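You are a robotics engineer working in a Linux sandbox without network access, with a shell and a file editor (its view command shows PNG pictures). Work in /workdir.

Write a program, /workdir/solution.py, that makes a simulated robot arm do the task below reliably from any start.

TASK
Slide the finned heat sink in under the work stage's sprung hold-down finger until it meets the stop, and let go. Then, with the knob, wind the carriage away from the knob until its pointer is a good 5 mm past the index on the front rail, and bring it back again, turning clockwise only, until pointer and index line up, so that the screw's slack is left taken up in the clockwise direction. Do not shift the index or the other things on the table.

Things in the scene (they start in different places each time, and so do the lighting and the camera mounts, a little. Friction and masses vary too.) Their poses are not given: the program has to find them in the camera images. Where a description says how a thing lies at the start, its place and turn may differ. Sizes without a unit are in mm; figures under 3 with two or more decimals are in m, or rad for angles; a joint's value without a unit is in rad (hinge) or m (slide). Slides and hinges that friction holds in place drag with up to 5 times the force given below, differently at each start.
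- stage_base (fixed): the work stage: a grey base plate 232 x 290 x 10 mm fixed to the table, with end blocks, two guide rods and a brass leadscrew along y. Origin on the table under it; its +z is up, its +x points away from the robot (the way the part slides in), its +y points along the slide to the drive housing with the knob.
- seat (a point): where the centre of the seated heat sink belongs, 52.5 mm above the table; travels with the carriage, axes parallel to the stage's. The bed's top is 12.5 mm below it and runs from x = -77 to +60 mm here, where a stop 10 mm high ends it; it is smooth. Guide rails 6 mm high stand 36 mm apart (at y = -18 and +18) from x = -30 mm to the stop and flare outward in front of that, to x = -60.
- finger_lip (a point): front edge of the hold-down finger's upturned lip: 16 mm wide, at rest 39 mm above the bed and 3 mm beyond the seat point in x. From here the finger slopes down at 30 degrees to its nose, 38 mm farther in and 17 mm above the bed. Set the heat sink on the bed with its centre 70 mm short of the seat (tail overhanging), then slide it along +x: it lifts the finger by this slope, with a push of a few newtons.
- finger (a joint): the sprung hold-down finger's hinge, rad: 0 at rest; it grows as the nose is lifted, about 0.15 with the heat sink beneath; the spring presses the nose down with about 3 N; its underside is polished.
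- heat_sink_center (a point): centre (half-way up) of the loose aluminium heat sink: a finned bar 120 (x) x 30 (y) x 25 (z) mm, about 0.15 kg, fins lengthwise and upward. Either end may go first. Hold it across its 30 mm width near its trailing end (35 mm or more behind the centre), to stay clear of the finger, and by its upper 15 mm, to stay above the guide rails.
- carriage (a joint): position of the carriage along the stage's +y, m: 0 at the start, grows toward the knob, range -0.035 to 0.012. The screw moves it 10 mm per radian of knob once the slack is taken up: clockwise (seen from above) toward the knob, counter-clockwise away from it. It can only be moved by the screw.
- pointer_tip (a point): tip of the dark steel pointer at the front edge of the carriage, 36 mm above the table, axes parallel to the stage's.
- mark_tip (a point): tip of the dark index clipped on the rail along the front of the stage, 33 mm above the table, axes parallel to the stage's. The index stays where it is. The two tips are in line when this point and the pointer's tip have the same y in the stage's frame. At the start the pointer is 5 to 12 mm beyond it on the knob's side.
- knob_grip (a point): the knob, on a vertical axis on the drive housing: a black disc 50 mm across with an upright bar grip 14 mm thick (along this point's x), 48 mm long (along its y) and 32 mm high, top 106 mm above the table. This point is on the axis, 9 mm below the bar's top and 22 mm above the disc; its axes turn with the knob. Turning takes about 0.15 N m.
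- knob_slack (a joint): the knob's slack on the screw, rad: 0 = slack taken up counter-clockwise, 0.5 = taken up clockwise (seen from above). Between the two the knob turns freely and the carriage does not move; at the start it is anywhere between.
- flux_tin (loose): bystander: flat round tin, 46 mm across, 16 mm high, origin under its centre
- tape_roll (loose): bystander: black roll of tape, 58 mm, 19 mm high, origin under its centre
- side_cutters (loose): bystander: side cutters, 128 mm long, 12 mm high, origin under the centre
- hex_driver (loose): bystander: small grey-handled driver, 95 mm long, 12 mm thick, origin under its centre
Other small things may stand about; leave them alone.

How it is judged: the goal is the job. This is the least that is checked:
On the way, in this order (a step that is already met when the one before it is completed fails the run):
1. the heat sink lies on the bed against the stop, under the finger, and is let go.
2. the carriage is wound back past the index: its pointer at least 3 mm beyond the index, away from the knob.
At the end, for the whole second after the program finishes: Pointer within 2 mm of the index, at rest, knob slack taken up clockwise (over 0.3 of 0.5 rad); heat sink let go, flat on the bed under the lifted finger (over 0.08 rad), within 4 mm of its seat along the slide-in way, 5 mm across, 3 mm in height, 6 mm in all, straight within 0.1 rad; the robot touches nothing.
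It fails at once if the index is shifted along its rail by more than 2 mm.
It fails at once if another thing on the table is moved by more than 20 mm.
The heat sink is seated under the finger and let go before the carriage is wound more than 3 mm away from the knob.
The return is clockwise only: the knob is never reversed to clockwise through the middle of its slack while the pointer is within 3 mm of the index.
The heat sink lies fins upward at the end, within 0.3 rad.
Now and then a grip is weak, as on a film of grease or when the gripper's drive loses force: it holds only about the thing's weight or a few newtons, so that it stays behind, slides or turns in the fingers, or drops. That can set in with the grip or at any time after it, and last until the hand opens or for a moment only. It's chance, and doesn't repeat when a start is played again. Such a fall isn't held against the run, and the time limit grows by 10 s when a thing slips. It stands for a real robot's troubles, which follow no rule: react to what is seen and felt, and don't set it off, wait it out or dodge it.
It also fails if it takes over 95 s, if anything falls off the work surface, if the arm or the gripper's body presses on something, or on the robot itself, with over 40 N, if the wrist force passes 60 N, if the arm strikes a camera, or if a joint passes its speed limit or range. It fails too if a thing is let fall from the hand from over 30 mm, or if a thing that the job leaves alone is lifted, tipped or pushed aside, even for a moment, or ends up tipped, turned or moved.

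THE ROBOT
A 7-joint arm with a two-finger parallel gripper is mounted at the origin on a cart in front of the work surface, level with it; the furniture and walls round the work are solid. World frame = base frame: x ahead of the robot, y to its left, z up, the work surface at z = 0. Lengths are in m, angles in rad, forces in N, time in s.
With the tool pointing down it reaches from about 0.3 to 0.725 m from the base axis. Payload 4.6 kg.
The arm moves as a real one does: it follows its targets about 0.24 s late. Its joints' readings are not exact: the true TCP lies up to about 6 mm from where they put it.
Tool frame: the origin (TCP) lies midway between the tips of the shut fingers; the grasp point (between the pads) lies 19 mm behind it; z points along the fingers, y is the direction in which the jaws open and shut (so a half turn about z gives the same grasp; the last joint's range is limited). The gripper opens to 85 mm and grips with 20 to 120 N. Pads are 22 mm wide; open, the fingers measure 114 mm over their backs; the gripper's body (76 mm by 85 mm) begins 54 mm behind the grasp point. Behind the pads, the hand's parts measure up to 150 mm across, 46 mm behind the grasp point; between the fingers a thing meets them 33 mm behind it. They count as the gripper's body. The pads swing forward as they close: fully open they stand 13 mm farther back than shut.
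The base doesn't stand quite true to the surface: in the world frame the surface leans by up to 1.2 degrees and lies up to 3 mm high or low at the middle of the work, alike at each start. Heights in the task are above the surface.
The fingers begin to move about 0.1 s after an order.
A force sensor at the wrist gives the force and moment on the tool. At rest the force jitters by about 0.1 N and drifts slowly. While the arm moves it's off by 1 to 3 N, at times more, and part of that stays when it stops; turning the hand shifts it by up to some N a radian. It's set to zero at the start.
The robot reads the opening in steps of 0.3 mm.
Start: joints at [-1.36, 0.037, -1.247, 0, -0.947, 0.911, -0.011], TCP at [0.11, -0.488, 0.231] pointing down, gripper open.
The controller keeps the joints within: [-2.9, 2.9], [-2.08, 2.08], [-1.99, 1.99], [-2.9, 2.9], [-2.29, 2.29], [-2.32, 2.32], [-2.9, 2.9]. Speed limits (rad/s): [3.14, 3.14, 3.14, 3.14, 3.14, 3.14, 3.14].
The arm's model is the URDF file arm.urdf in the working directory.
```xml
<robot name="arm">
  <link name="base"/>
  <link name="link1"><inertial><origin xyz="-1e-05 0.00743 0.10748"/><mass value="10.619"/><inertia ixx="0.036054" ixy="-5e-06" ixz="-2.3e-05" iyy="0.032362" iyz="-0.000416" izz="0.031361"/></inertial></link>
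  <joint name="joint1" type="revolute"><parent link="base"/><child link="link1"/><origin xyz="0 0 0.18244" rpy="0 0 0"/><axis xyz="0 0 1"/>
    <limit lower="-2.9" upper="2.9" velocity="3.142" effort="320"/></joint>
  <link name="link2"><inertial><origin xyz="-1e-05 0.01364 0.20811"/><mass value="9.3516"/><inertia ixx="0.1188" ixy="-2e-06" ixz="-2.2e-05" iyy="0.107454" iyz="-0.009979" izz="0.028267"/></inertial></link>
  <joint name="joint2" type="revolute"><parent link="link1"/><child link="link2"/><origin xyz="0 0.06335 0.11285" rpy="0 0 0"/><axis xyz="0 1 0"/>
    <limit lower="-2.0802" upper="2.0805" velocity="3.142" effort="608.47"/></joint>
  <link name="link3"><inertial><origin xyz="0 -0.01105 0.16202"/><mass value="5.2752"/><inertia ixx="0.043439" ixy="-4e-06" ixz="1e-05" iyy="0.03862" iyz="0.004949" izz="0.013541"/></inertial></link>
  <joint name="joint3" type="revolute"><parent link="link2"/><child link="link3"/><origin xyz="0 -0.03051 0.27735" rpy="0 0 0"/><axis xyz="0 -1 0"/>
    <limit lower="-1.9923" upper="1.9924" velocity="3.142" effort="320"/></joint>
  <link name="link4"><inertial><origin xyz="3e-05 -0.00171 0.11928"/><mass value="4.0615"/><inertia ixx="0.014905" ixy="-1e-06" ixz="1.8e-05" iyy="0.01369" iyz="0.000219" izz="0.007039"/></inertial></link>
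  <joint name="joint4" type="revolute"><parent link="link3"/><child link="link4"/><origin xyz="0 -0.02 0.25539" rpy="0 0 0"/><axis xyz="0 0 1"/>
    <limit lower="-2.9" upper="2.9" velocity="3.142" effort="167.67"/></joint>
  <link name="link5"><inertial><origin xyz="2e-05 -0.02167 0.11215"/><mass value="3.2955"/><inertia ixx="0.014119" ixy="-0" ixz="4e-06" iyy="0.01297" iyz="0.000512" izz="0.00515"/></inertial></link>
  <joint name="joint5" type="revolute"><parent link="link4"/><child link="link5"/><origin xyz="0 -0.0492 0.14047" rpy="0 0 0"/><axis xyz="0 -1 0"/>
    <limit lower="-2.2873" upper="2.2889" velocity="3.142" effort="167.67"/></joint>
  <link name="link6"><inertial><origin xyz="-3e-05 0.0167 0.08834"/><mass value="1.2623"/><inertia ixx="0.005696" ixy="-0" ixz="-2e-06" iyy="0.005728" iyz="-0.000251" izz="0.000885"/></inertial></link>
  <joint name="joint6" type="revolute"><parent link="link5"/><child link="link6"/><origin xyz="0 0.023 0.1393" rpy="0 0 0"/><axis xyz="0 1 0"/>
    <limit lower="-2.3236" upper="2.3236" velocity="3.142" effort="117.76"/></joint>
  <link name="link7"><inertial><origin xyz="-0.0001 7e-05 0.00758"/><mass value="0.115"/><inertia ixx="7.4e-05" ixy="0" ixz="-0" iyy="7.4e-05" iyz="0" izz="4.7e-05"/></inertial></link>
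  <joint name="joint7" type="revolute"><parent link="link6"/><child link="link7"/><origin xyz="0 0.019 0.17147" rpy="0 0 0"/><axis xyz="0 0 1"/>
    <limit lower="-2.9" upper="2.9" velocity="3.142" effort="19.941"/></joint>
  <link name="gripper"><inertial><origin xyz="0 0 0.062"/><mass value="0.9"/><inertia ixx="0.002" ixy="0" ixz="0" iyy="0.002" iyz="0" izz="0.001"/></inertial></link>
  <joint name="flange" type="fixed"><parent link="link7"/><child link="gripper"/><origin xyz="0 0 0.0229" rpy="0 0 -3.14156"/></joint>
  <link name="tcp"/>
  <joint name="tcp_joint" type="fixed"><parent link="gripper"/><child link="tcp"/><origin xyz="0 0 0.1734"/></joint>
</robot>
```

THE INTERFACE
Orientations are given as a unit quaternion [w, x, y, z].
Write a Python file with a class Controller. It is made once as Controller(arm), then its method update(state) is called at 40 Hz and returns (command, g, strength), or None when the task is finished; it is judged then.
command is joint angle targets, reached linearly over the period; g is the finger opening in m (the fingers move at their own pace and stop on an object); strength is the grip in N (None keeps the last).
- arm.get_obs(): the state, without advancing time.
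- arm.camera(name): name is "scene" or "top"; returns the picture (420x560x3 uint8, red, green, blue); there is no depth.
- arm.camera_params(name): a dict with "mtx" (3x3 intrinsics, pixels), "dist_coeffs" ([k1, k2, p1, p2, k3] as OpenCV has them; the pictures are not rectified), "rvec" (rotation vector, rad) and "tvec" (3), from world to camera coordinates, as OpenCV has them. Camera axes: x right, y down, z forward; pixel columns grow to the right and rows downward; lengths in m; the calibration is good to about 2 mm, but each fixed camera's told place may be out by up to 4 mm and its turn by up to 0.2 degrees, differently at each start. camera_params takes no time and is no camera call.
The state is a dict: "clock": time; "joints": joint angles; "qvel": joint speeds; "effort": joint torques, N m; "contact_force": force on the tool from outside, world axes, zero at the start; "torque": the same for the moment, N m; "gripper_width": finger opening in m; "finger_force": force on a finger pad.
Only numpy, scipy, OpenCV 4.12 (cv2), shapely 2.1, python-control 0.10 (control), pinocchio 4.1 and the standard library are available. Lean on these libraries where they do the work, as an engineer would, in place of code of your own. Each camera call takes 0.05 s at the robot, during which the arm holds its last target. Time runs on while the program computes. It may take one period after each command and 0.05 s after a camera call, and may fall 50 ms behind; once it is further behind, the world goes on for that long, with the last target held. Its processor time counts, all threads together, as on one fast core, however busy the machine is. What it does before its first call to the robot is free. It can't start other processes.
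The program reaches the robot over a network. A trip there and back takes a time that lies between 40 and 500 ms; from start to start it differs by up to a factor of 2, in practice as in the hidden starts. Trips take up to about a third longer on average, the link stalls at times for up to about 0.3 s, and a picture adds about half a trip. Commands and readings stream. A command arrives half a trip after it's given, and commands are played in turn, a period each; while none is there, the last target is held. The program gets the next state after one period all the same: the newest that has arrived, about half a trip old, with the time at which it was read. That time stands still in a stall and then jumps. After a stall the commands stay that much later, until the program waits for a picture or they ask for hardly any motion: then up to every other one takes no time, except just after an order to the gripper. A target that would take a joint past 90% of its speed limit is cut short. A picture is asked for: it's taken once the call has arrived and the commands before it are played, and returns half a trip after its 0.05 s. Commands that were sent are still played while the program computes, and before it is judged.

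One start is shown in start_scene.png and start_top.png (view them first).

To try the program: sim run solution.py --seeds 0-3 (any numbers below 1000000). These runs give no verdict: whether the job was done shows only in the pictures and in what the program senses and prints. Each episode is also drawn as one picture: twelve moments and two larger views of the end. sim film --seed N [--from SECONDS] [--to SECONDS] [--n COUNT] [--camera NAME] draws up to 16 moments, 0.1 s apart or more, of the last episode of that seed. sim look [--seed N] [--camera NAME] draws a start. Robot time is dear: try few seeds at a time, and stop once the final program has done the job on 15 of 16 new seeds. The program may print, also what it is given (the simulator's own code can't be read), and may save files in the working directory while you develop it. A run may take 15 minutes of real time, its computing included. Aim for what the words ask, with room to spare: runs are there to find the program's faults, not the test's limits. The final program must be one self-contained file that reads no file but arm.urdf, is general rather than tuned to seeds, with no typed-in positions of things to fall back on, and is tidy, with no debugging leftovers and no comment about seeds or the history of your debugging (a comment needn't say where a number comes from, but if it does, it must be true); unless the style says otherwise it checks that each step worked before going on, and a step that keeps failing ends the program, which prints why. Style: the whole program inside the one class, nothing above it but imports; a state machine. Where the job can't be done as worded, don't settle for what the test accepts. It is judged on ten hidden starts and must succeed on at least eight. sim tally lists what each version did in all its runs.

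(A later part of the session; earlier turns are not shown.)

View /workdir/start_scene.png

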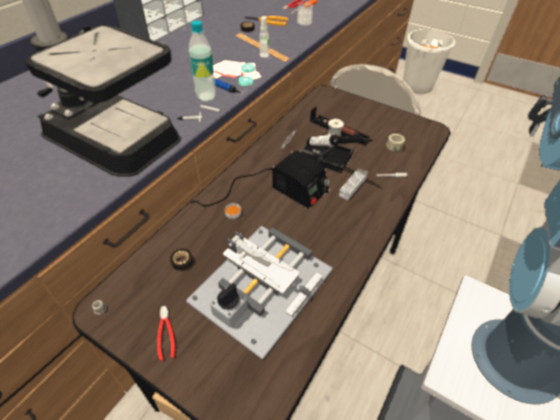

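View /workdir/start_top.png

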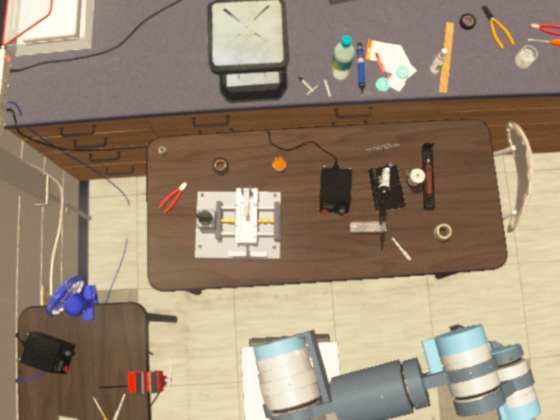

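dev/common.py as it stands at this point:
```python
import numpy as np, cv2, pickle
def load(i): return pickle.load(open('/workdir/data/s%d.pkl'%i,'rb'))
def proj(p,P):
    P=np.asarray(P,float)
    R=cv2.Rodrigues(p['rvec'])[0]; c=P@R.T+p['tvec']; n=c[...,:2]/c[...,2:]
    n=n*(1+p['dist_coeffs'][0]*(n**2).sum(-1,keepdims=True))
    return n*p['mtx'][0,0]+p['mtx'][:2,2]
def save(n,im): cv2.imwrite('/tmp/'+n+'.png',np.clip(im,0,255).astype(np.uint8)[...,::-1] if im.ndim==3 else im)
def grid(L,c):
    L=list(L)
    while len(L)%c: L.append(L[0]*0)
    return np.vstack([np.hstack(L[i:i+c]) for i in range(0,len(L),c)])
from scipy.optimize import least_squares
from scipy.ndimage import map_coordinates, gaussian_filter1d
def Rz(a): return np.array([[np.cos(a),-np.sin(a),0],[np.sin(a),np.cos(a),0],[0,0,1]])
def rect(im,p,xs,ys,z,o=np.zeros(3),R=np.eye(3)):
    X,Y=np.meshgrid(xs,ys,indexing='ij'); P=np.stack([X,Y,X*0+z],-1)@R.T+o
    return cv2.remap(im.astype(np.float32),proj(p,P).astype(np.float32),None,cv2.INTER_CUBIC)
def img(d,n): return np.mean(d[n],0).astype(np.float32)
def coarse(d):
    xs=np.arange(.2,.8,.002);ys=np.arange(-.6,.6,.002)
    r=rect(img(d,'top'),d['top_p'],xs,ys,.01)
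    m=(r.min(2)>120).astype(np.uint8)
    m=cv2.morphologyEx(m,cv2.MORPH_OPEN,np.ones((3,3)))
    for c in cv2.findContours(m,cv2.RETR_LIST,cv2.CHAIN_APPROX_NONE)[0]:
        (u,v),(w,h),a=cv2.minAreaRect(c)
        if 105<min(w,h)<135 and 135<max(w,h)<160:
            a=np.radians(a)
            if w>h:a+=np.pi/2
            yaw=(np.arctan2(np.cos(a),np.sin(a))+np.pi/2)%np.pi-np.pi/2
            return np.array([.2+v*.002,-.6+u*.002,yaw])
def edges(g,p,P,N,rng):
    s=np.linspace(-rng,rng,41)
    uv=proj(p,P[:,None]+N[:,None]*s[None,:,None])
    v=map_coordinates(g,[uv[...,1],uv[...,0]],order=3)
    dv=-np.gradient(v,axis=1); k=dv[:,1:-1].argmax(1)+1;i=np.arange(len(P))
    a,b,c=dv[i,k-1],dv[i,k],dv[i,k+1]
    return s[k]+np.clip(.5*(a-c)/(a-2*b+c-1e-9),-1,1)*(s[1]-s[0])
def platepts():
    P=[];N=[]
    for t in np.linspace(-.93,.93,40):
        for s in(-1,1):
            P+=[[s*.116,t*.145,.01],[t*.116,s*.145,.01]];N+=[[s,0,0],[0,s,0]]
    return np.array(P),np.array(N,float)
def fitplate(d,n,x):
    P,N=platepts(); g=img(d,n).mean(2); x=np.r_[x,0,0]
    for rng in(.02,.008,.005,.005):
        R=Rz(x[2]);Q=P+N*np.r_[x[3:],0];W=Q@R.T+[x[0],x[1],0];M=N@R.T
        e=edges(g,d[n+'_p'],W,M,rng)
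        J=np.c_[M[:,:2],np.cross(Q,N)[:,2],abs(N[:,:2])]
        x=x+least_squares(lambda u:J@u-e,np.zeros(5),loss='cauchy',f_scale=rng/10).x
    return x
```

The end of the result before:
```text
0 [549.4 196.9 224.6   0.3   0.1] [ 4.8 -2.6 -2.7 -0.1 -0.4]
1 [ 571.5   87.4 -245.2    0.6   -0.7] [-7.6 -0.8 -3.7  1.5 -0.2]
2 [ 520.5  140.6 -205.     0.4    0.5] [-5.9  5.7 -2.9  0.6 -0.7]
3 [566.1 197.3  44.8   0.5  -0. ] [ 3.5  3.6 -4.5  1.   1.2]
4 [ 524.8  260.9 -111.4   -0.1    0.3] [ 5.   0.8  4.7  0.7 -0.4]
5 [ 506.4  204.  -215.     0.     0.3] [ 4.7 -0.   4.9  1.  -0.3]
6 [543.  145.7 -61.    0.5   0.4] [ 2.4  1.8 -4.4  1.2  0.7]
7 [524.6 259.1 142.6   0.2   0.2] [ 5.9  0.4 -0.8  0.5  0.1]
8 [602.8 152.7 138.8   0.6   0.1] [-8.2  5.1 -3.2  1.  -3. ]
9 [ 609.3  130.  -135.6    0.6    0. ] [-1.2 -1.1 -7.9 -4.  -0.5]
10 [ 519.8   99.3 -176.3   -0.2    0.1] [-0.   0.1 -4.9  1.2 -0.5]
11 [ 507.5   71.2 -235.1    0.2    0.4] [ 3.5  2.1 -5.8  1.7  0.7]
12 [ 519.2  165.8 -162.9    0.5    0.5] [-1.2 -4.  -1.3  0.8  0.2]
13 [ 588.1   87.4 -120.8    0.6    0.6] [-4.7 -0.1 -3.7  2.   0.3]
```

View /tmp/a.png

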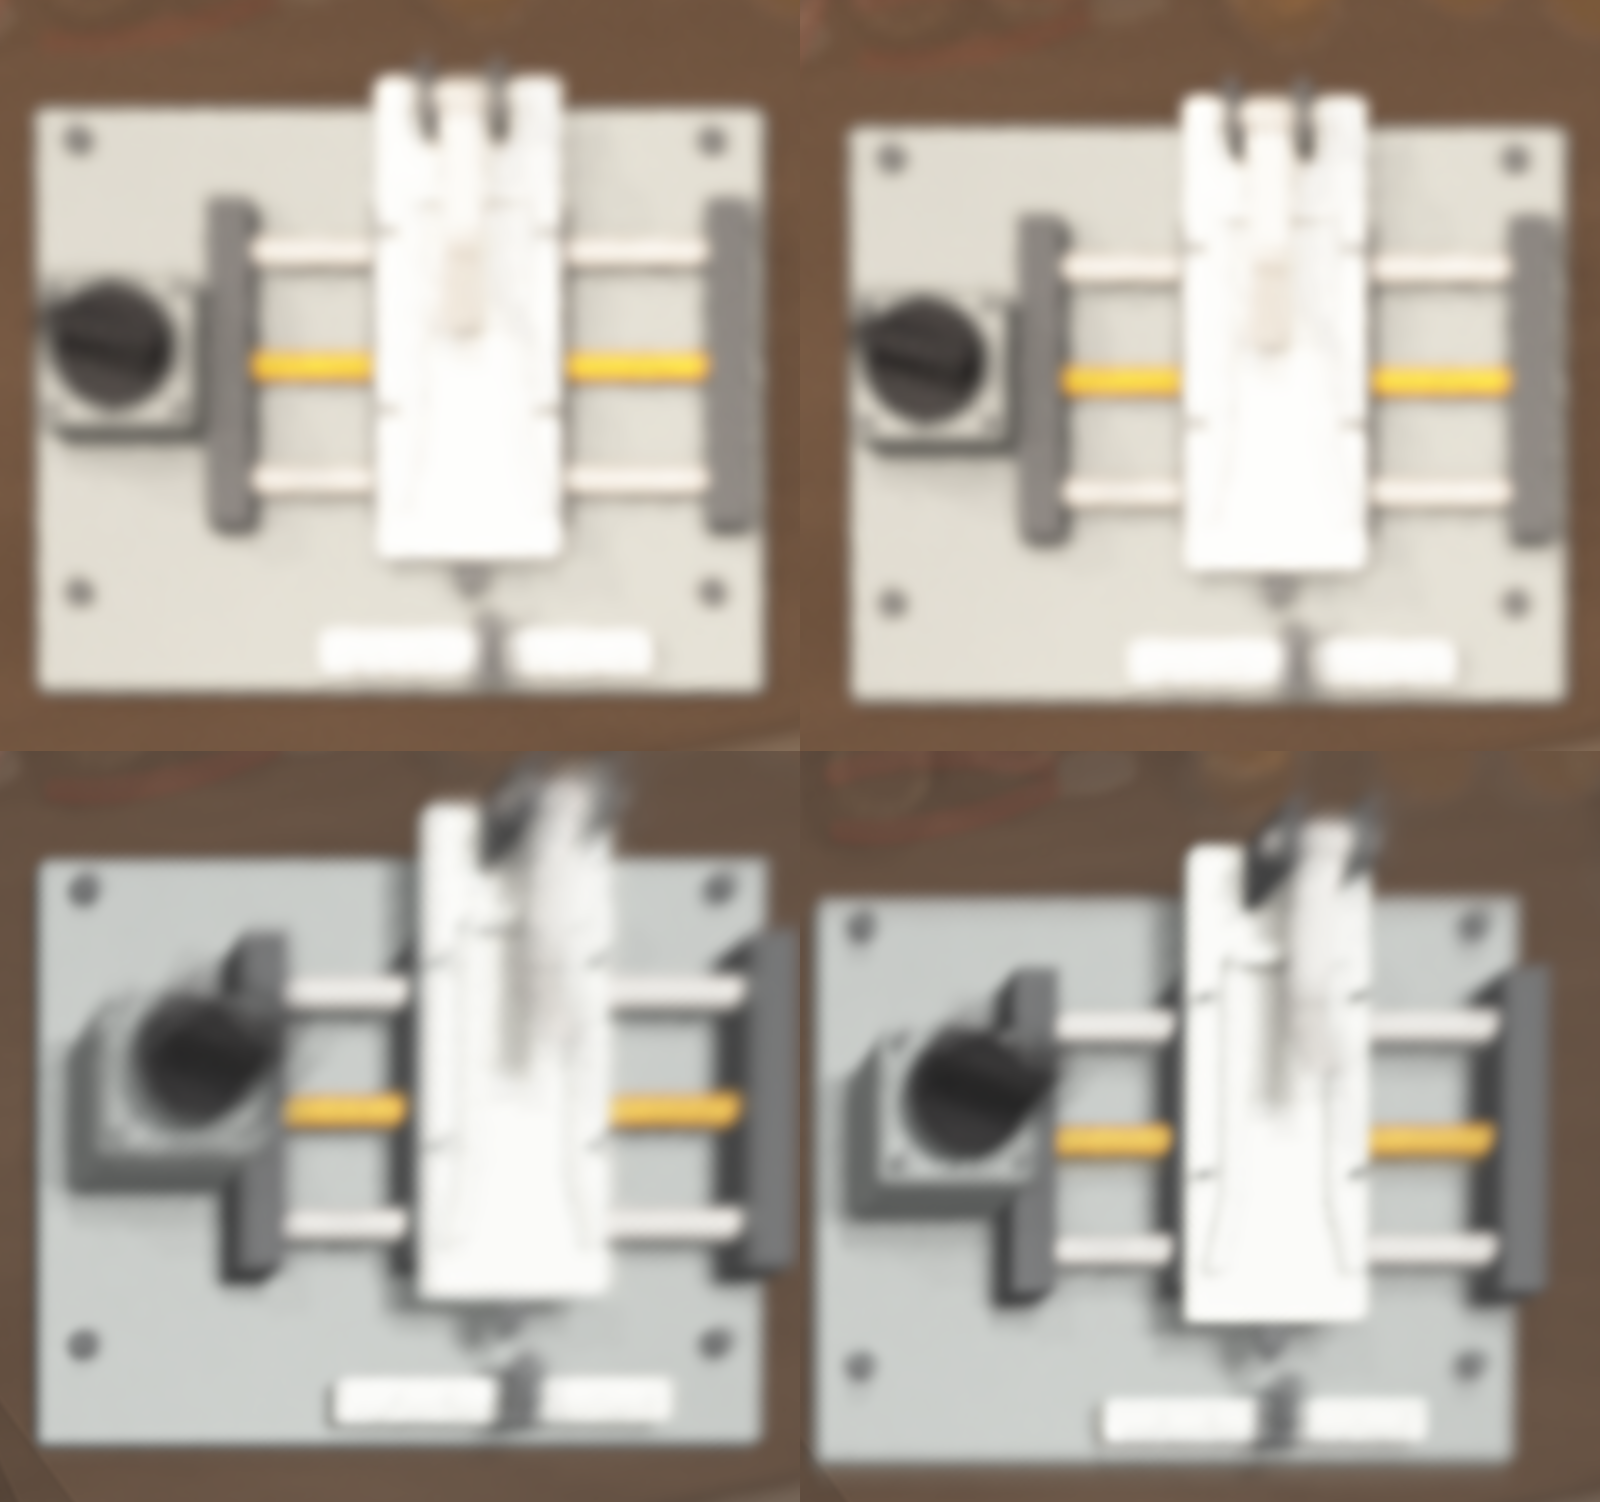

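```bash
cd /workdir/dev; cat > a2.py <<'E'
from common import *
F=pickle.load(open('F.pkl','rb'))
xs=np.arange(-.055,-.125,-.00025);ys=np.arange(.015,-.08,-.00025)
L=[]
for i in range(14):
    d=load(i);f=F[i]
    for n in f:
        L.append(rect(img(d,n),d[n+'_p'],xs,ys,.033,np.r_[f[n][:2],0],Rz(f[n][2])))
save('a',grid(L,4))
E
python3 a2.py
```

View /tmp/a.png

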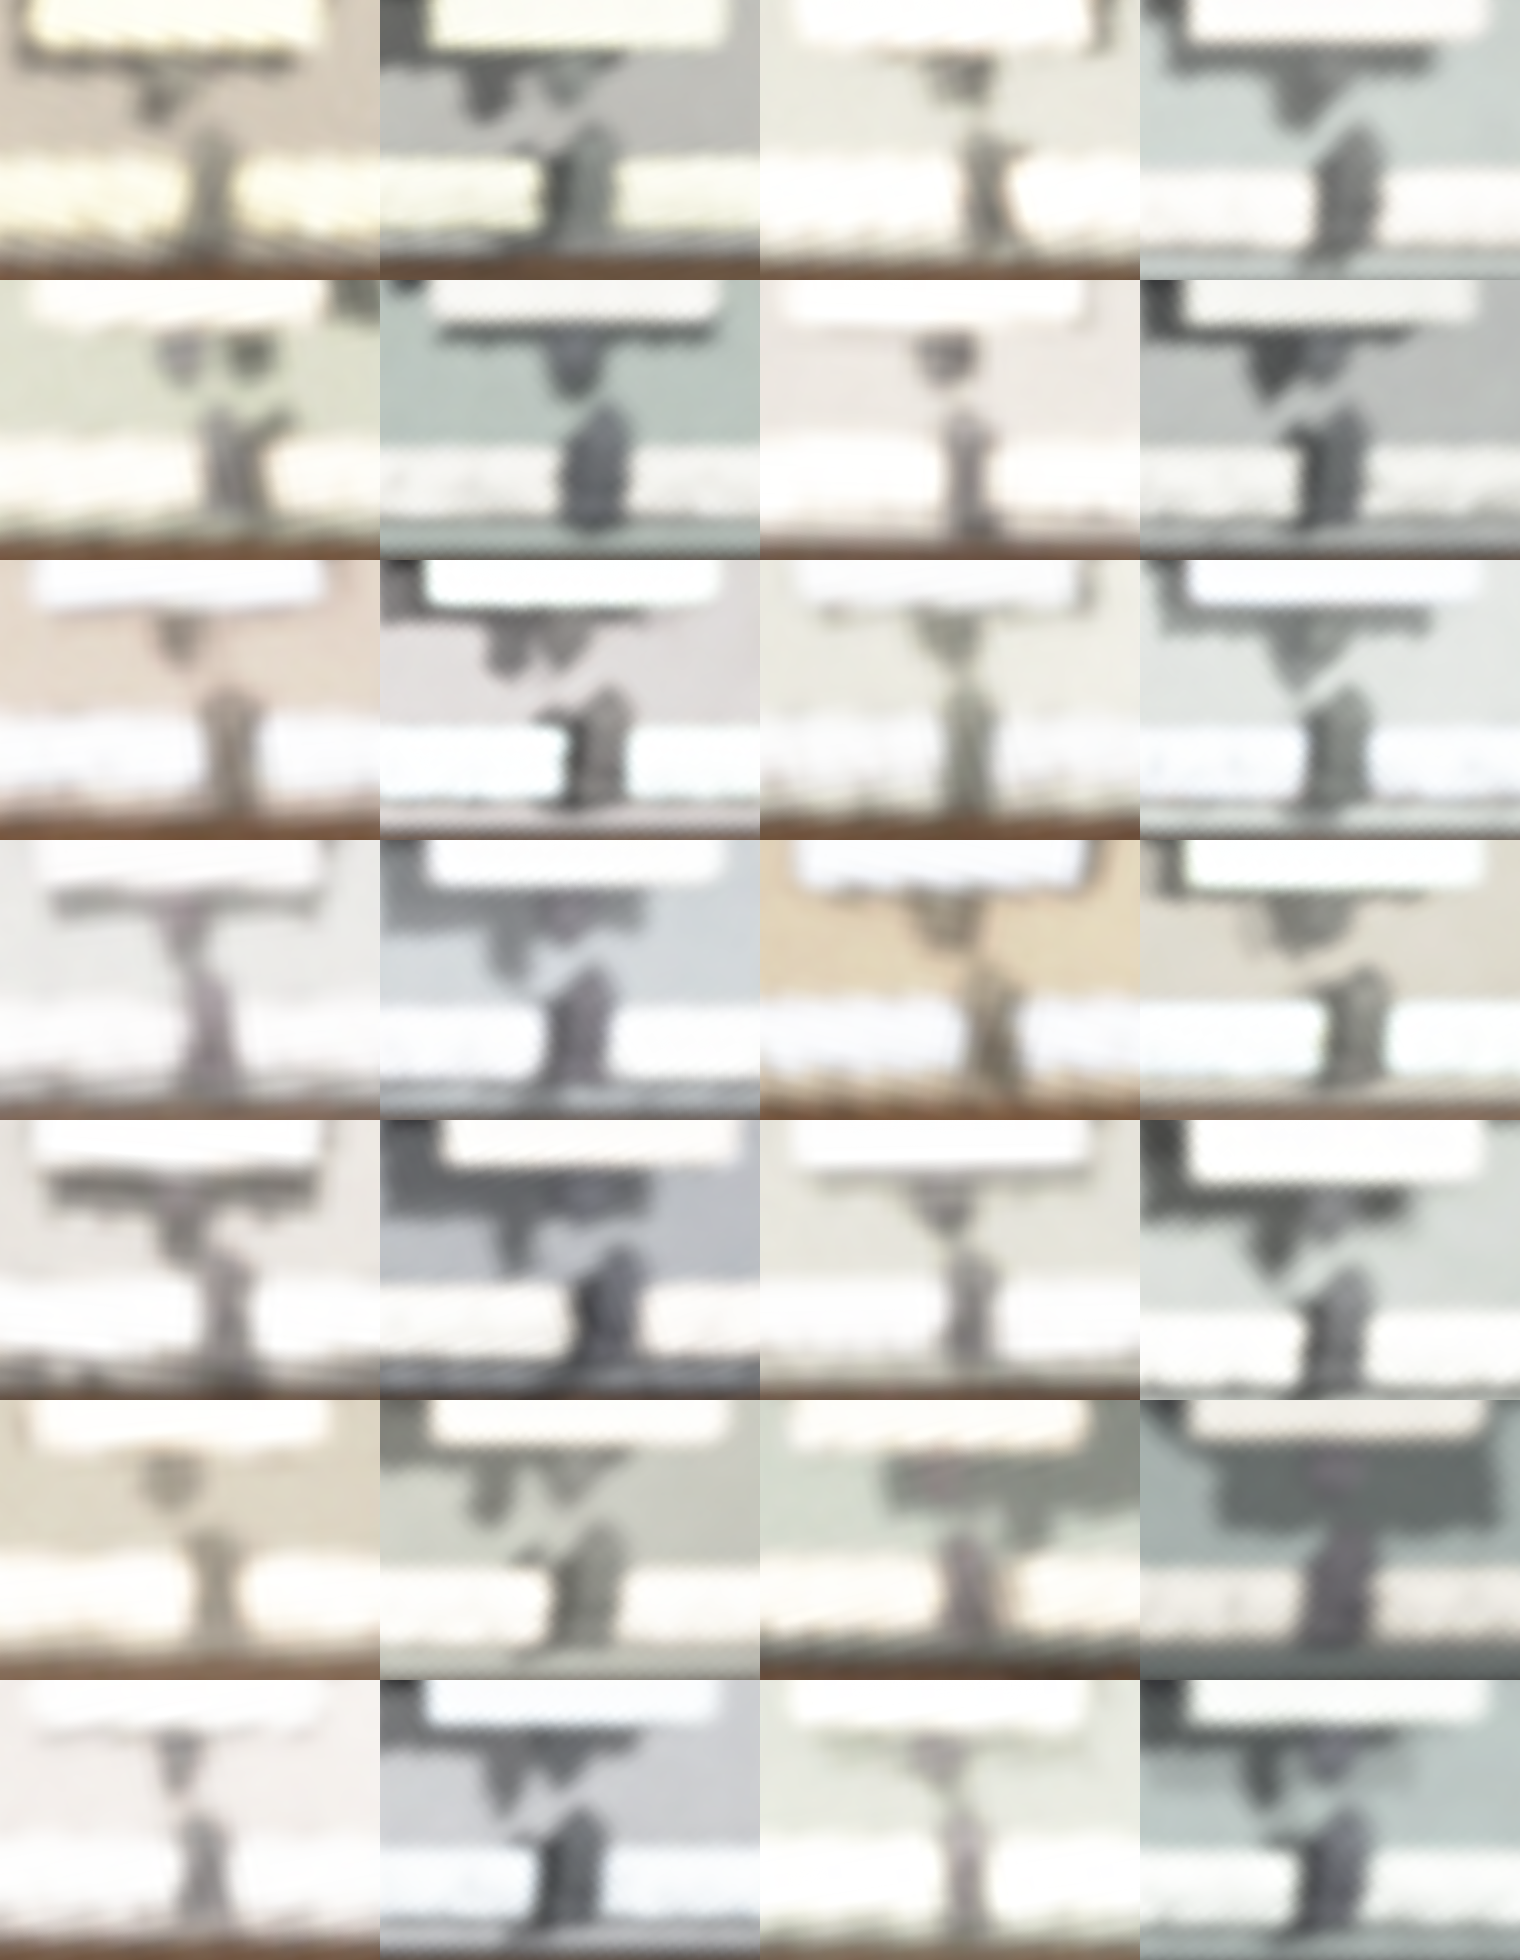

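```bash
cd /workdir/dev; cat > a3.py <<'E'
from common import *
F=pickle.load(open('F.pkl','rb'))
xs=np.arange(.06,-.04,-.0004);ys=np.arange(.16,.06,-.0004)
L=[]
for i in range(12):
    d=load(i);f=F[i]
    for n in f:
        r=rect(img(d,n),d[n+'_p'],xs,ys,.074,np.r_[f[n][:2],0],Rz(f[n][2]));r=255*(np.clip(r,0,255)/255)**.6
        cv2.circle(r,(125,125),62,(255,0,0),1)
        L.append(r)
save('a',grid(L,6))
d=load(7)
save('b',np.hstack([cv2.resize(img(d,'top')[130:280,300:470],None,fx=5,fy=5,interpolation=cv2.INTER_CUBIC),cv2.resize(img(d,'scene')[80:230,260:430],None,fx=5,fy=5,interpolation=cv2.INTER_CUBIC)])*1.4)
E
python3 a3.py
```

View /tmp/a.png

View /tmp/b.png

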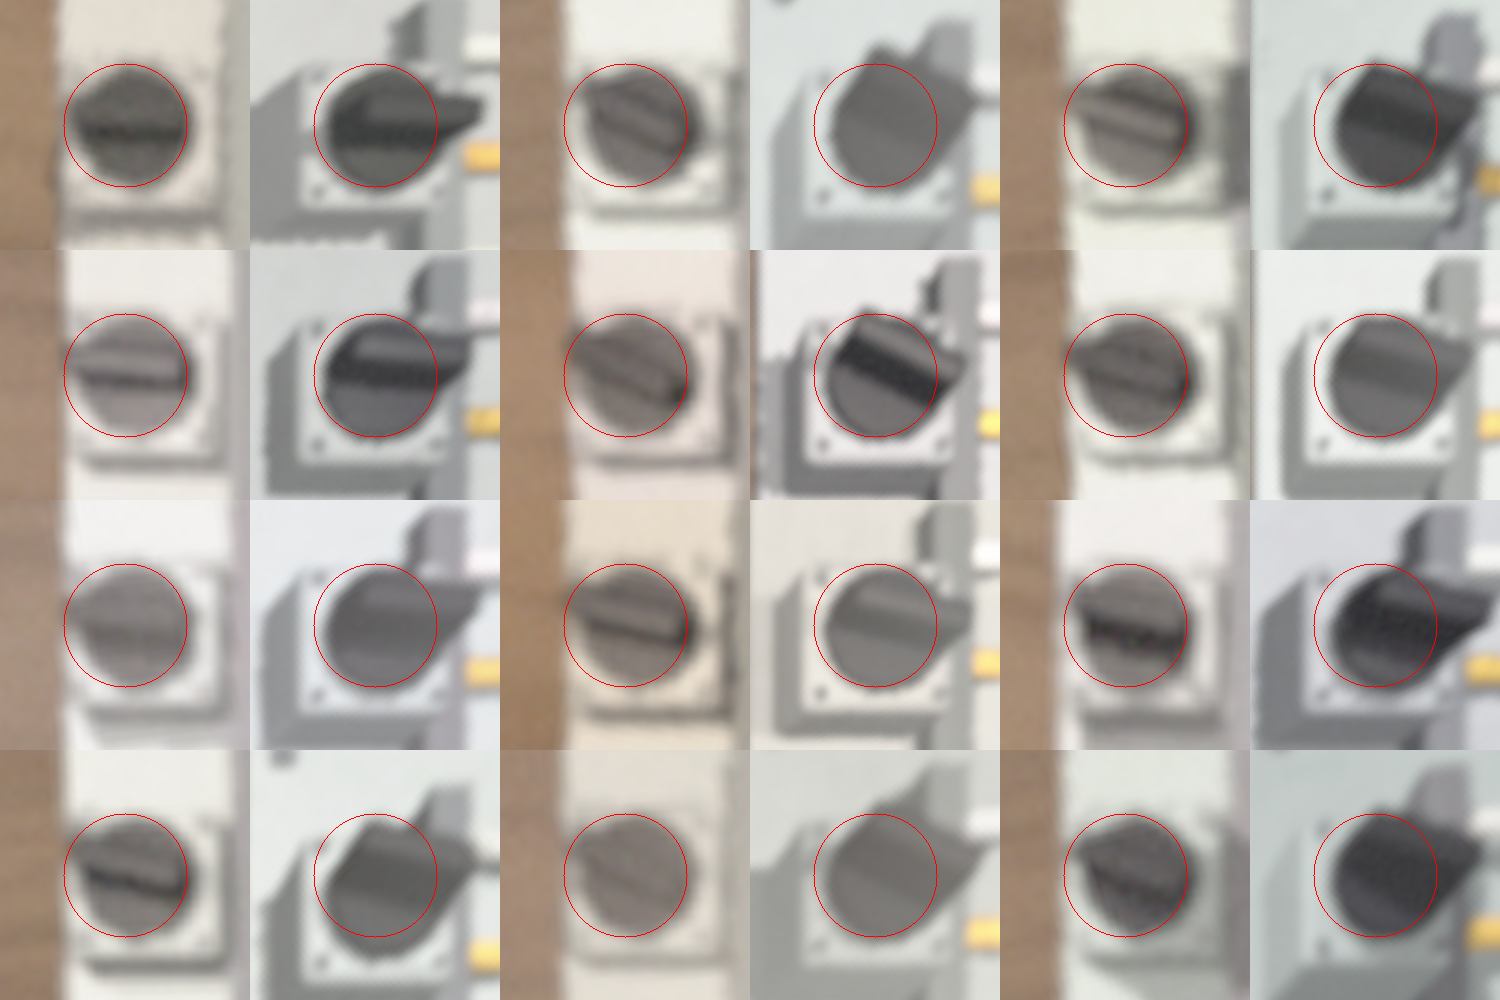

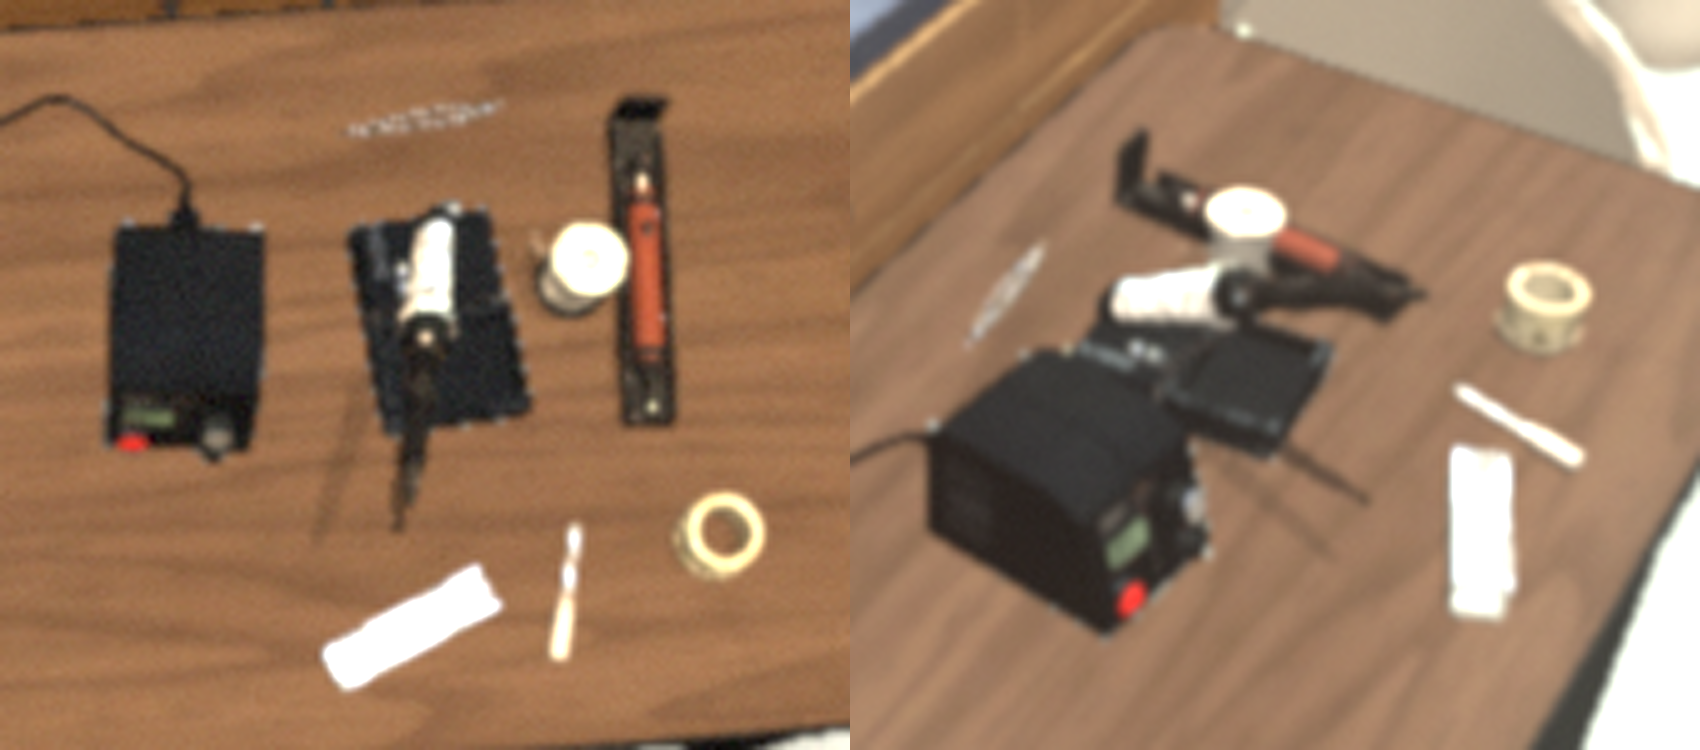

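```bash
cd /workdir/dev; cat > head.py <<'E'
import cv2
import numpy as np
import pinocchio as pin
from scipy.ndimage import map_coordinates
from scipy.optimize import least_squares


class Controller:
    """Seats the heat sink on the work stage, then winds the carriage to the index.

    A state machine: each state is a generator that yields one command per period
    and returns the name of the next state. Lengths are in m, angles in rad.
    A pose on the table is (x, y, yaw); a pose of the hand is (x, y, z, yaw).
    """

    CAMERAS = ("top", "scene")

    # Shape of the stage, in its own frame.
    PLATE_HALF, PLATE_TOP = (0.116, 0.145), 0.010
    BED_HALF_WIDTH, BED_FRONT, BED_TOP = 0.036, -0.067, 0.040
    SEAT_X = 0.010
    RAIL_X, RAIL_TOP = -0.102, 0.022
    INDEX_HALF_WIDTH, INDEX_TOP = 0.006, 0.033
    KNOB_AXIS, DISC_TOP, BAR_TOP, BAR_HALF = (0.010, 0.109), 0.074, 0.106, (0.007, 0.024)
    LEAD, SLACK = 0.010, 0.5

    SINK_HALF, SINK_HEIGHT = (0.060, 0.015), 0.025

E
cat > vision.py <<'E'
    # ------------------------------------------------------------------ geometry

    @staticmethod
    def rot(yaw):
        return pin.rpy.rpyToMatrix(0.0, 0.0, float(yaw))

    @staticmethod
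    def wrap(angle, period=2 * np.pi):
        return (angle + period / 2) % period - period / 2

    def to_world(self, pose, points):
        """Points of a thing at a pose on the table; z stays the height above the table."""
        return np.asarray(points, float) @ self.rot(pose[2]).T + [pose[0], pose[1], 0.0]

    def to_stage(self, xy):
        return (np.asarray(xy)[..., :2] - self.stage[:2]) @ self.rot(self.stage[2])[:2, :2]

    @staticmethod
    def outline(half, height, spacing):
        """Points along the sides of a rectangle, and their outward normals."""
        points, normals = [], []
        for axis in (0, 1):
            reach = half[1 - axis] - spacing
            for along in np.linspace(-reach, reach, int(2 * reach / spacing) + 1):
                for side in (-1, 1):
                    normal = side * np.eye(3)[axis]
                    points.append(normal * half[axis] + along * np.eye(3)[1 - axis] + [0, 0, height])
                    normals.append(normal)
        return np.array(points), np.array(normals)

    # -------------------------------------------------------------------- vision

    def pixels(self, camera, points):
        """Where a camera sees points given as world x, y and height above the table."""
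        lens = self.lenses[camera]
        points = np.array(points, float)
        points[..., 2] += self.table_z(points)
        rays = points @ cv2.Rodrigues(lens["rvec"])[0].T + lens["tvec"]
        flat = rays[..., :2] / rays[..., 2:]
        r2 = (flat ** 2).sum(-1, keepdims=True)
        k1, k2, _, _, k3 = lens["dist_coeffs"]
        flat *= 1 + r2 * (k1 + r2 * (k2 + r2 * k3))
        return flat * np.diag(lens["mtx"])[:2] + lens["mtx"][:2, 2]

    def eye(self, camera, pose):
        """A camera's place in the frame of a thing."""
        lens = self.lenses[camera]
        place = -cv2.Rodrigues(lens["rvec"])[0].T @ lens["tvec"]
        return (place - [pose[0], pose[1], 0.0]) @ self.rot(pose[2])

    def brightness(self, camera, pose, points):
        uv = self.pixels(camera, self.to_world(pose, points))
        return map_coordinates(self.splines[camera], [uv[..., 1], uv[..., 0]],
                               mode="nearest", prefilter=False)

    def store_picture(self, camera, picture):
        self.pictures[camera] = picture.astype(np.float32)
        self.splines[camera] = spline_filter(self.pictures[camera].mean(2))

    def edge_offsets(self, camera, pose, points, normals, reach):
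        """How far along each normal the picture darkens most steeply, and by how much per mm."""
        steps, step = np.linspace(-reach, reach, 25, retstep=True)
        profiles = self.brightness(camera, pose, points[:, None] + normals[:, None] * steps[:, None])
        fall = -np.gradient(profiles, 1000 * step, axis=1)
        peak = fall[:, 1:-1].argmax(1) + 1
        before, at, after = (fall[np.arange(len(points)), peak + k] for k in (-1, 0, 1))
        shift = 0.5 * (before - after) / np.minimum(before - 2 * at + after, -1e-6)
        return steps[peak] + np.clip(shift, -1, 1) * step, at

    def fit_outline(self, camera, pose, points, normals, search):
        """Fits a bright outline near a pose; returns the pose and the share of the outline seen."""
        steps = np.arange(-search, search + 1e-6, 0.002)
        shifts = np.array([(x, y, 0.0) for x in steps for y in steps])
        moved = points + shifts[:, None]
        contrast = (self.brightness(camera, pose, moved - 0.0025 * normals)
                    - self.brightness(camera, pose, moved + 0.0025 * normals))
        best = shifts[np.clip(contrast, 0, 80).sum(1).argmax()]
        pose = np.append(self.to_world(pose, best)[:2], pose[2])
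        slopes = np.column_stack([normals[:, :2], np.cross(points, normals)[:, 2]])
        for reach in (0.007, 0.004, 0.004):
            offsets, fall = self.edge_offsets(camera, pose, points, normals, reach)
            fit = least_squares(lambda u: 1000 * (slopes @ u - offsets), np.zeros(3),
                                lambda u: 1000 * slopes, loss="cauchy", f_scale=200 * reach)
            pose = np.append(self.to_world(pose, [*fit.x[:2], 0])[:2], pose[2] + fit.x[2])
        return pose, np.mean((abs(fit.fun) < 2.5) & (fall > 3))

    def plan_view(self, height):
        """The top picture resampled on the map of the work area, at a height above the table."""
        points = np.dstack([self.cells, np.full(self.cells.shape[:2], height)])
        uv = self.pixels("top", points).astype(np.float32)
        return cv2.remap(self.pictures["top"], uv, None, cv2.INTER_LINEAR)

    def metal_mask(self, height):
        """The cells of the map that are much paler than the table."""
        pale = self.plan_view(height).min(2).astype(np.uint8)
        return cv2.threshold(pale, 0, 1, cv2.THRESH_OTSU)[1]

    def find_stage(self):
        """The stage's pose as each camera sees it, or None."""
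        mask = cv2.morphologyEx(self.metal_mask(self.PLATE_TOP), cv2.MORPH_CLOSE, np.ones((3, 3)))
        pose, _ = self.match_box(mask, self.PLATE_HALF, np.arange(-0.7, 0.71, 0.04), shrink=2)
        points, normals = self.outline(self.PLATE_HALF, self.PLATE_TOP, 0.006)
        poses = {}
        for camera in self.CAMERAS:
            pose, seen = self.fit_outline(camera, pose, points, normals, 0.016)
            if seen < 0.5:
                return None
            poses[camera] = pose
        return poses

    def match_box(self, mask, half, yaws, shrink=1):
        """The pose of the rectangle that is fullest inside and emptiest all round, and its score."""
        mask = mask[::shrink, ::shrink].astype(np.float32)
        cell, rim = self.CELL * shrink, 0.012
        span = int((np.hypot(*half) + rim) / cell)
        grid = np.moveaxis(np.mgrid[-span:span + 1, -span:span + 1], 0, -1) * cell
        best_pose, best_score = None, -np.inf
        for yaw in yaws:
            outside = (abs(grid @ self.rot(yaw)[:2, :2]) - half).max(-1)
            inner, ring = outside < 0, (outside > 0.002) & (outside < rim)
            scores = cv2.filter2D(mask, -1, inner / inner.sum() - ring / ring.sum())
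            if scores.max() > best_score:
                row, col = np.unravel_index(scores.argmax(), scores.shape)
                best_pose = np.append(self.cells[row * shrink, col * shrink], yaw)
                best_score = scores.max()
        return best_pose, best_score

    def sink_silhouette(self, camera, pose, base):
        """The sink's top edges, or its bottom edges on the sides that face the camera."""
        points, normals = self.outline(self.SINK_HALF, base + self.SINK_HEIGHT, 0.003)
        facing = ((self.eye(camera, pose) - points) * normals).sum(1) > 0
        points[facing, 2] = base
        return points, normals

    def find_sink(self):
        """The heat sink's pose on the table as each camera sees it, or None."""
        mask = self.metal_mask(self.SINK_HEIGHT)
        mask[(abs(self.to_stage(self.cells)) < np.add(self.PLATE_HALF, 0.008)).all(-1)] = 0
        pose, score = self.match_box(mask, self.SINK_HALF, np.arange(0, np.pi, 0.09))
        if score < 0.6:
            return None
        poses = {}
        for camera in self.CAMERAS:
            fitted, seen = self.fit_outline(camera, pose, *self.sink_silhouette(camera, pose, 0.0), 0.016)
            self.dbg.append((round(float(score), 2), round(float(seen), 2)))  # DEV
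            if seen > 0.55:
                pose = poses[camera] = fitted
        return poses if "top" in poses else None

    def side_edge(self, camera, xs, y, height, side, reach):
        """The stage y of an edge near y that darkens toward side * y, or None if it is not clear."""
        normals = np.tile([0.0, side, 0.0], (len(xs), 1))
        for span in (reach, 0.003):
            points = np.array([(x, y, height) for x in xs])
            offsets, fall = self.edge_offsets(camera, self.stage_seen[camera], points, normals, span)
            y += side * np.median(offsets)
        agree = abs(offsets - np.median(offsets)) < 0.001
        if np.median(fall) < 4 or agree.mean() < 0.6:
            return None
        return y + side * (offsets[agree].mean() - np.median(offsets))

    def find_knob(self):
        """The turn of the knob's bar on the stage, up to a half turn, from the edges of the bar."""
        turns = np.arange(-np.pi / 2, np.pi / 2, 0.03)
        scores = np.zeros(len(turns))
        corners = np.array([(1, 1), (-1, 1), (-1, -1), (1, -1)]) * self.BAR_HALF
        along = np.linspace(0.1, 0.9, 12)[:, None]
        for camera, stage in self.stage_seen.items():
            axis = self.to_world(stage, [*self.KNOB_AXIS, 0])[:2]
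            for i, turn in enumerate(turns):
                pose = np.append(axis, stage[2] + turn)
                eye = self.eye(camera, pose) - [0, 0, self.BAR_TOP]
                facing = (corners + np.roll(corners, 1, 0)) @ eye[:2] > 0
                edges = []
                for k in range(4):
                    a, b = corners[k - 1], corners[k]
                    edges.append([(*a, self.BAR_TOP), (*b, self.BAR_TOP)])
                    if facing[k]:
                        edges.append([(*a, self.DISC_TOP), (*b, self.DISC_TOP)])
                    if facing[k] != facing[k - 1]:
                        edges.append([(*a, self.DISC_TOP), (*a, self.BAR_TOP)])
                start, end = np.array(edges).transpose(1, 0, 2)[:, :, None]
                across = np.cross(end - start, eye)
                across *= 0.0015 / np.linalg.norm(across, axis=-1, keepdims=True)
                points = start + along * (end - start)
                left, right = np.log(10 + abs(self.brightness(camera, pose, [points + across, points - across])))
                steady = np.sqrt(abs(np.median(left - right, axis=1)))
                scores[i] += steady @ np.linalg.norm(end - start, axis=-1)[:, 0]
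        self.ks = scores  # DEV
        return turns[scores.argmax()]
E
sed -i 's/import map_coordinates/import map_coordinates, spline_filter/' head.py
cat > vt.py <<'E'
from common import *
import time
np.set_printoptions(precision=1,suppress=True,linewidth=170)
exec(open('head.py').read()+open('vision.py').read())
def make(i,k=0):
    d=load(i);c=Controller();c.CELL=.002;c.dbg=[]
    c.cells=np.moveaxis(np.mgrid[.3:.82:.002,-.6:.6:.002],0,-1)
    c.table_z=lambda p:0;c.lenses={n:d[n+'_p'] for n in c.CAMERAS};c.pictures={};c.splines={}
    for n in c.CAMERAS:c.store_picture(n,d[n][k])
    return c
L=[];E=[]
for i in range(14):
    c=make(i);t=time.process_time();s=c.stage_seen=c.find_stage();c.stage=s['top'];k=c.find_sink();a=c.find_knob()
    print(i,s['top']*1e3,(s['scene']-s['top'])*1e3,k['top']*1e3,(k.get('scene',np.nan)-k['top'])*1e3,c.dbg,round(a,2),round(c.ks[abs(np.arange(-np.pi/2,np.pi/2,.03)-a)>.3].max()/c.ks.max(),2),round(time.process_time()-t,2))
    e=[]
    for n in c.CAMERAS:
        xs=np.linspace(-.062,-.05,7);xb=np.linspace(.085,.115,9);xr=np.linspace(-.106,-.098,7)
        e+=[c.side_edge(n,xs,.006,.04,1,.005),c.side_edge(n,xs,-.066,.04,-1,.005),c.side_edge(n,xr,.03,.022,1,.005),c.side_edge(n,xr,-.1,.022,-1,.005),c.side_edge(n,xr,-.032,.022,-1,.012),c.side_edge(n,xr-(.002 if n=='scene' else .0015),-.044,.033,1,.012)]
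        r=rect(c.pictures[n],c.lenses[n],np.arange(-.08,.08,.0005),np.arange(-.05,.05,.0005),.025,np.r_[k.get(n,k['top'])[:2],0],Rz(k.get(n,k['top'])[2]));cv2.rectangle(r,(70,40),(130,280),(255,0,0));L.append(r)
    E.append(np.array(e,float)*1e3)
print(np.array(E),np.nanmean(E,0),np.nanstd(E,0),sep='\n')
save('a',grid(L,8))
c=make(7)
def tri(a,b): return least_squares(lambda p:np.r_[c.pixels('top',p)-[300+a[0]/5,130+a[1]/5],c.pixels('scene',p)-[260+(b[0]-850)/5,80+b[1]/5]],[.5,-.2,.1]).x*1e3
print(tri((398,530),(1425,293)),tri((132,443),(1130,600)),tri((590,260),(1245,212)),tri((113,385),(1075,490)))
E
python3 vt.py
```

View /tmp/a.png

```text
0 [549.3 196.8 223.9] [ 5.  -2.9 -1.7] [ 486.7 -121.7  356.1] [ 4.3 -2.  -7.7] [(0.92, 0.98), (0.92, 0.88)] -0.04 0.84 0.47
1 [ 571.1   86.9 -243.9] [-8.5 -0.  -5.2] [ 458.5 -265.9 1445.6] [-7.   1.6  4.9] [(0.86, 1.0), (0.86, 0.65)] -0.22 0.97 0.42
2 [ 520.5  140.7 -205.2] [-6.3  5.  -3.9] [ 521.9 -112.5  643.8] [ -6.    5.9 -14.4] [(0.92, 1.0), (0.92, 0.77)] -0.16 0.96 0.42
3 [566.  197.2  44.1] [ 2.9  4.7 -5.7] [ 405.8 -174.3 1128. ] [  1.9   4.2 -26.3] [(0.86, 1.0), (0.86, 0.86)] -0.01 0.75 0.43
4 [ 524.8  260.9 -110.9] [4.7 0.5 2.4] [ 439.2 -159.8 1149.3] [ 6.3 -2.8  0.3] [(0.9, 1.0), (0.9, 0.63)] -0.43 0.76 0.44
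5 [ 506.5  204.  -214.5] [ 4.1 -0.2  3.2] [ 466.  -188.8 2739.6] [  5.8  -5.2 -10.5] [(0.92, 0.87), (0.92, 0.88)] -0.13 0.91 0.44
6 [543.  145.6 -61.4] [ 1.6  2.4 -5.4] [ 447.7 -228.6 2186.7] [ 0.2  0.4 -3.3] [(0.91, 0.97), (0.91, 0.62)] -0.1 0.87 0.44
7 [524.6 259.  141.4] [ 5.8  0.3 -1.4] [ 441.  -328.1 1976.7] [ 5.4 -2.2  1.8] [(0.87, 0.98), (0.87, 0.98)] -0.13 0.89 0.43
8 [602.7 152.7 138. ] [-8.2  2.  -6.1] [ 479.5 -106.8 1771.5] [-8.   1.5 -8.7] [(0.93, 1.0), (0.93, 0.98)] -0.16 0.9 0.43
9 [ 609.1  130.  -134.9] [-7.2 -0.8 -8.6] [ 406.4 -298.9 1263.8] [nan nan nan] [(0.9, 1.0), (0.9, 0.52)] -0.13 0.85 0.43
10 [ 519.8   99.3 -176.3] [-0.8 -0.2 -6.1] [ 414.3 -337.3 1003.8] [ -1.8   0.5 -22.6] [(0.86, 1.0), (0.86, 0.89)] -0.49 0.95 0.42
11 [ 507.6   71.2 -235.7] [ 2.6  2.9 -3. ] [ 396.6 -277.9 1888.6] [ 0.2  1.8 -7. ] [(0.94, 0.72), (0.94, 0.76)] -0.25 0.94 0.41
12 [ 519.1  165.8 -163.1] [-1.4 -3.8 -3.5] [ 504.7 -177.7 1020. ] [-2.1 -5.5 10.1] [(0.9, 0.99), (0.9, 0.89)] -0.46 0.88 0.42
13 [ 587.8   87.4 -121.6] [-6.2  0.3 -2.8] [ 468.  -120.6 3088.2] [-4.9 -2.6  3.8] [(0.86, 0.62), (0.86, 0.9)] -0.19 0.92 0.43
[[   6.7  -65.4   30.9 -100.9  -31.6  -43.4    6.6  -66.7   31.3 -100.9  -30.8  -43.6]
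 [   6.5  -67.6    nan -101.8  -34.1  -46.     6.4  -67.5   30.3 -102.2  -34.3  -45.1]
 [   6.4  -67.4   31.6 -101.9  -34.7  -51.7    6.5  -65.6   30.9  -99.8  -34.2  -46.8]
 [   nan  -66.    31.6    nan  -30.6  -41.1    6.1  -66.3   30.7 -101.5  -31.6  -42.2]
 [   5.   -65.7   29.9 -100.7  -34.5  -49.1    6.7  -66.4   31.3 -101.3  -35.4  -46.3]
 [   5.   -65.3    nan  -99.9  -29.6  -42.9    6.2  -66.7   30.5 -101.4  -30.9  -41.5]
 [   6.   -65.     nan    nan  -31.7  -43.4    6.4  -67.3   30.8 -102.1  -32.9  -42.6]
 [   5.   -66.3   30.5 -100.7  -35.5  -49.4    6.9  -67.2   31.5 -101.8  -36.5  -46.4]
 [   6.   -65.3   31.1    nan  -35.1  -47.5    6.3  -67.4   31.  -102.1  -37.3  -47.3]
 [   6.5  -67.1   30.  -101.   -30.8  -42.3    6.9  -66.3   31.3 -100.9  -30.8  -40.8]
 [   6.6  -66.9   32.5 -101.1  -32.8  -44.     6.4  -67.3   31.3 -102.2  -33.4  -44.8]
 [   6.1  -66.8   31.7 -102.   -29.9  -44.1    5.9  -67.6   31.4 -101.7  -31.2  -43.7]
 [   nan  -65.7    nan    nan  -29.4  -41.4    6.6  -66.1   31.1 -101.   -29.8  -40.8]
 [   6.9  -67.2   32.4 -102.4  -30.5  -41.     6.2  -67.7   30.9 -102.2  -30.6  -41.7]]
[   6.1  -66.3   31.2 -101.2  -32.2  -44.8    6.4  -66.9   31.  -101.5  -32.8  -43.8]
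[0.7 0.9 0.9 0.7 2.1 3.3 0.3 0.6 0.3 0.7 2.3 2.2]
[ 489.2 -296.9  188. ] [ 585.  -149.    28.7] [ 679.7 -472.5   69.7] [ 611.6 -132.   112.9]
```

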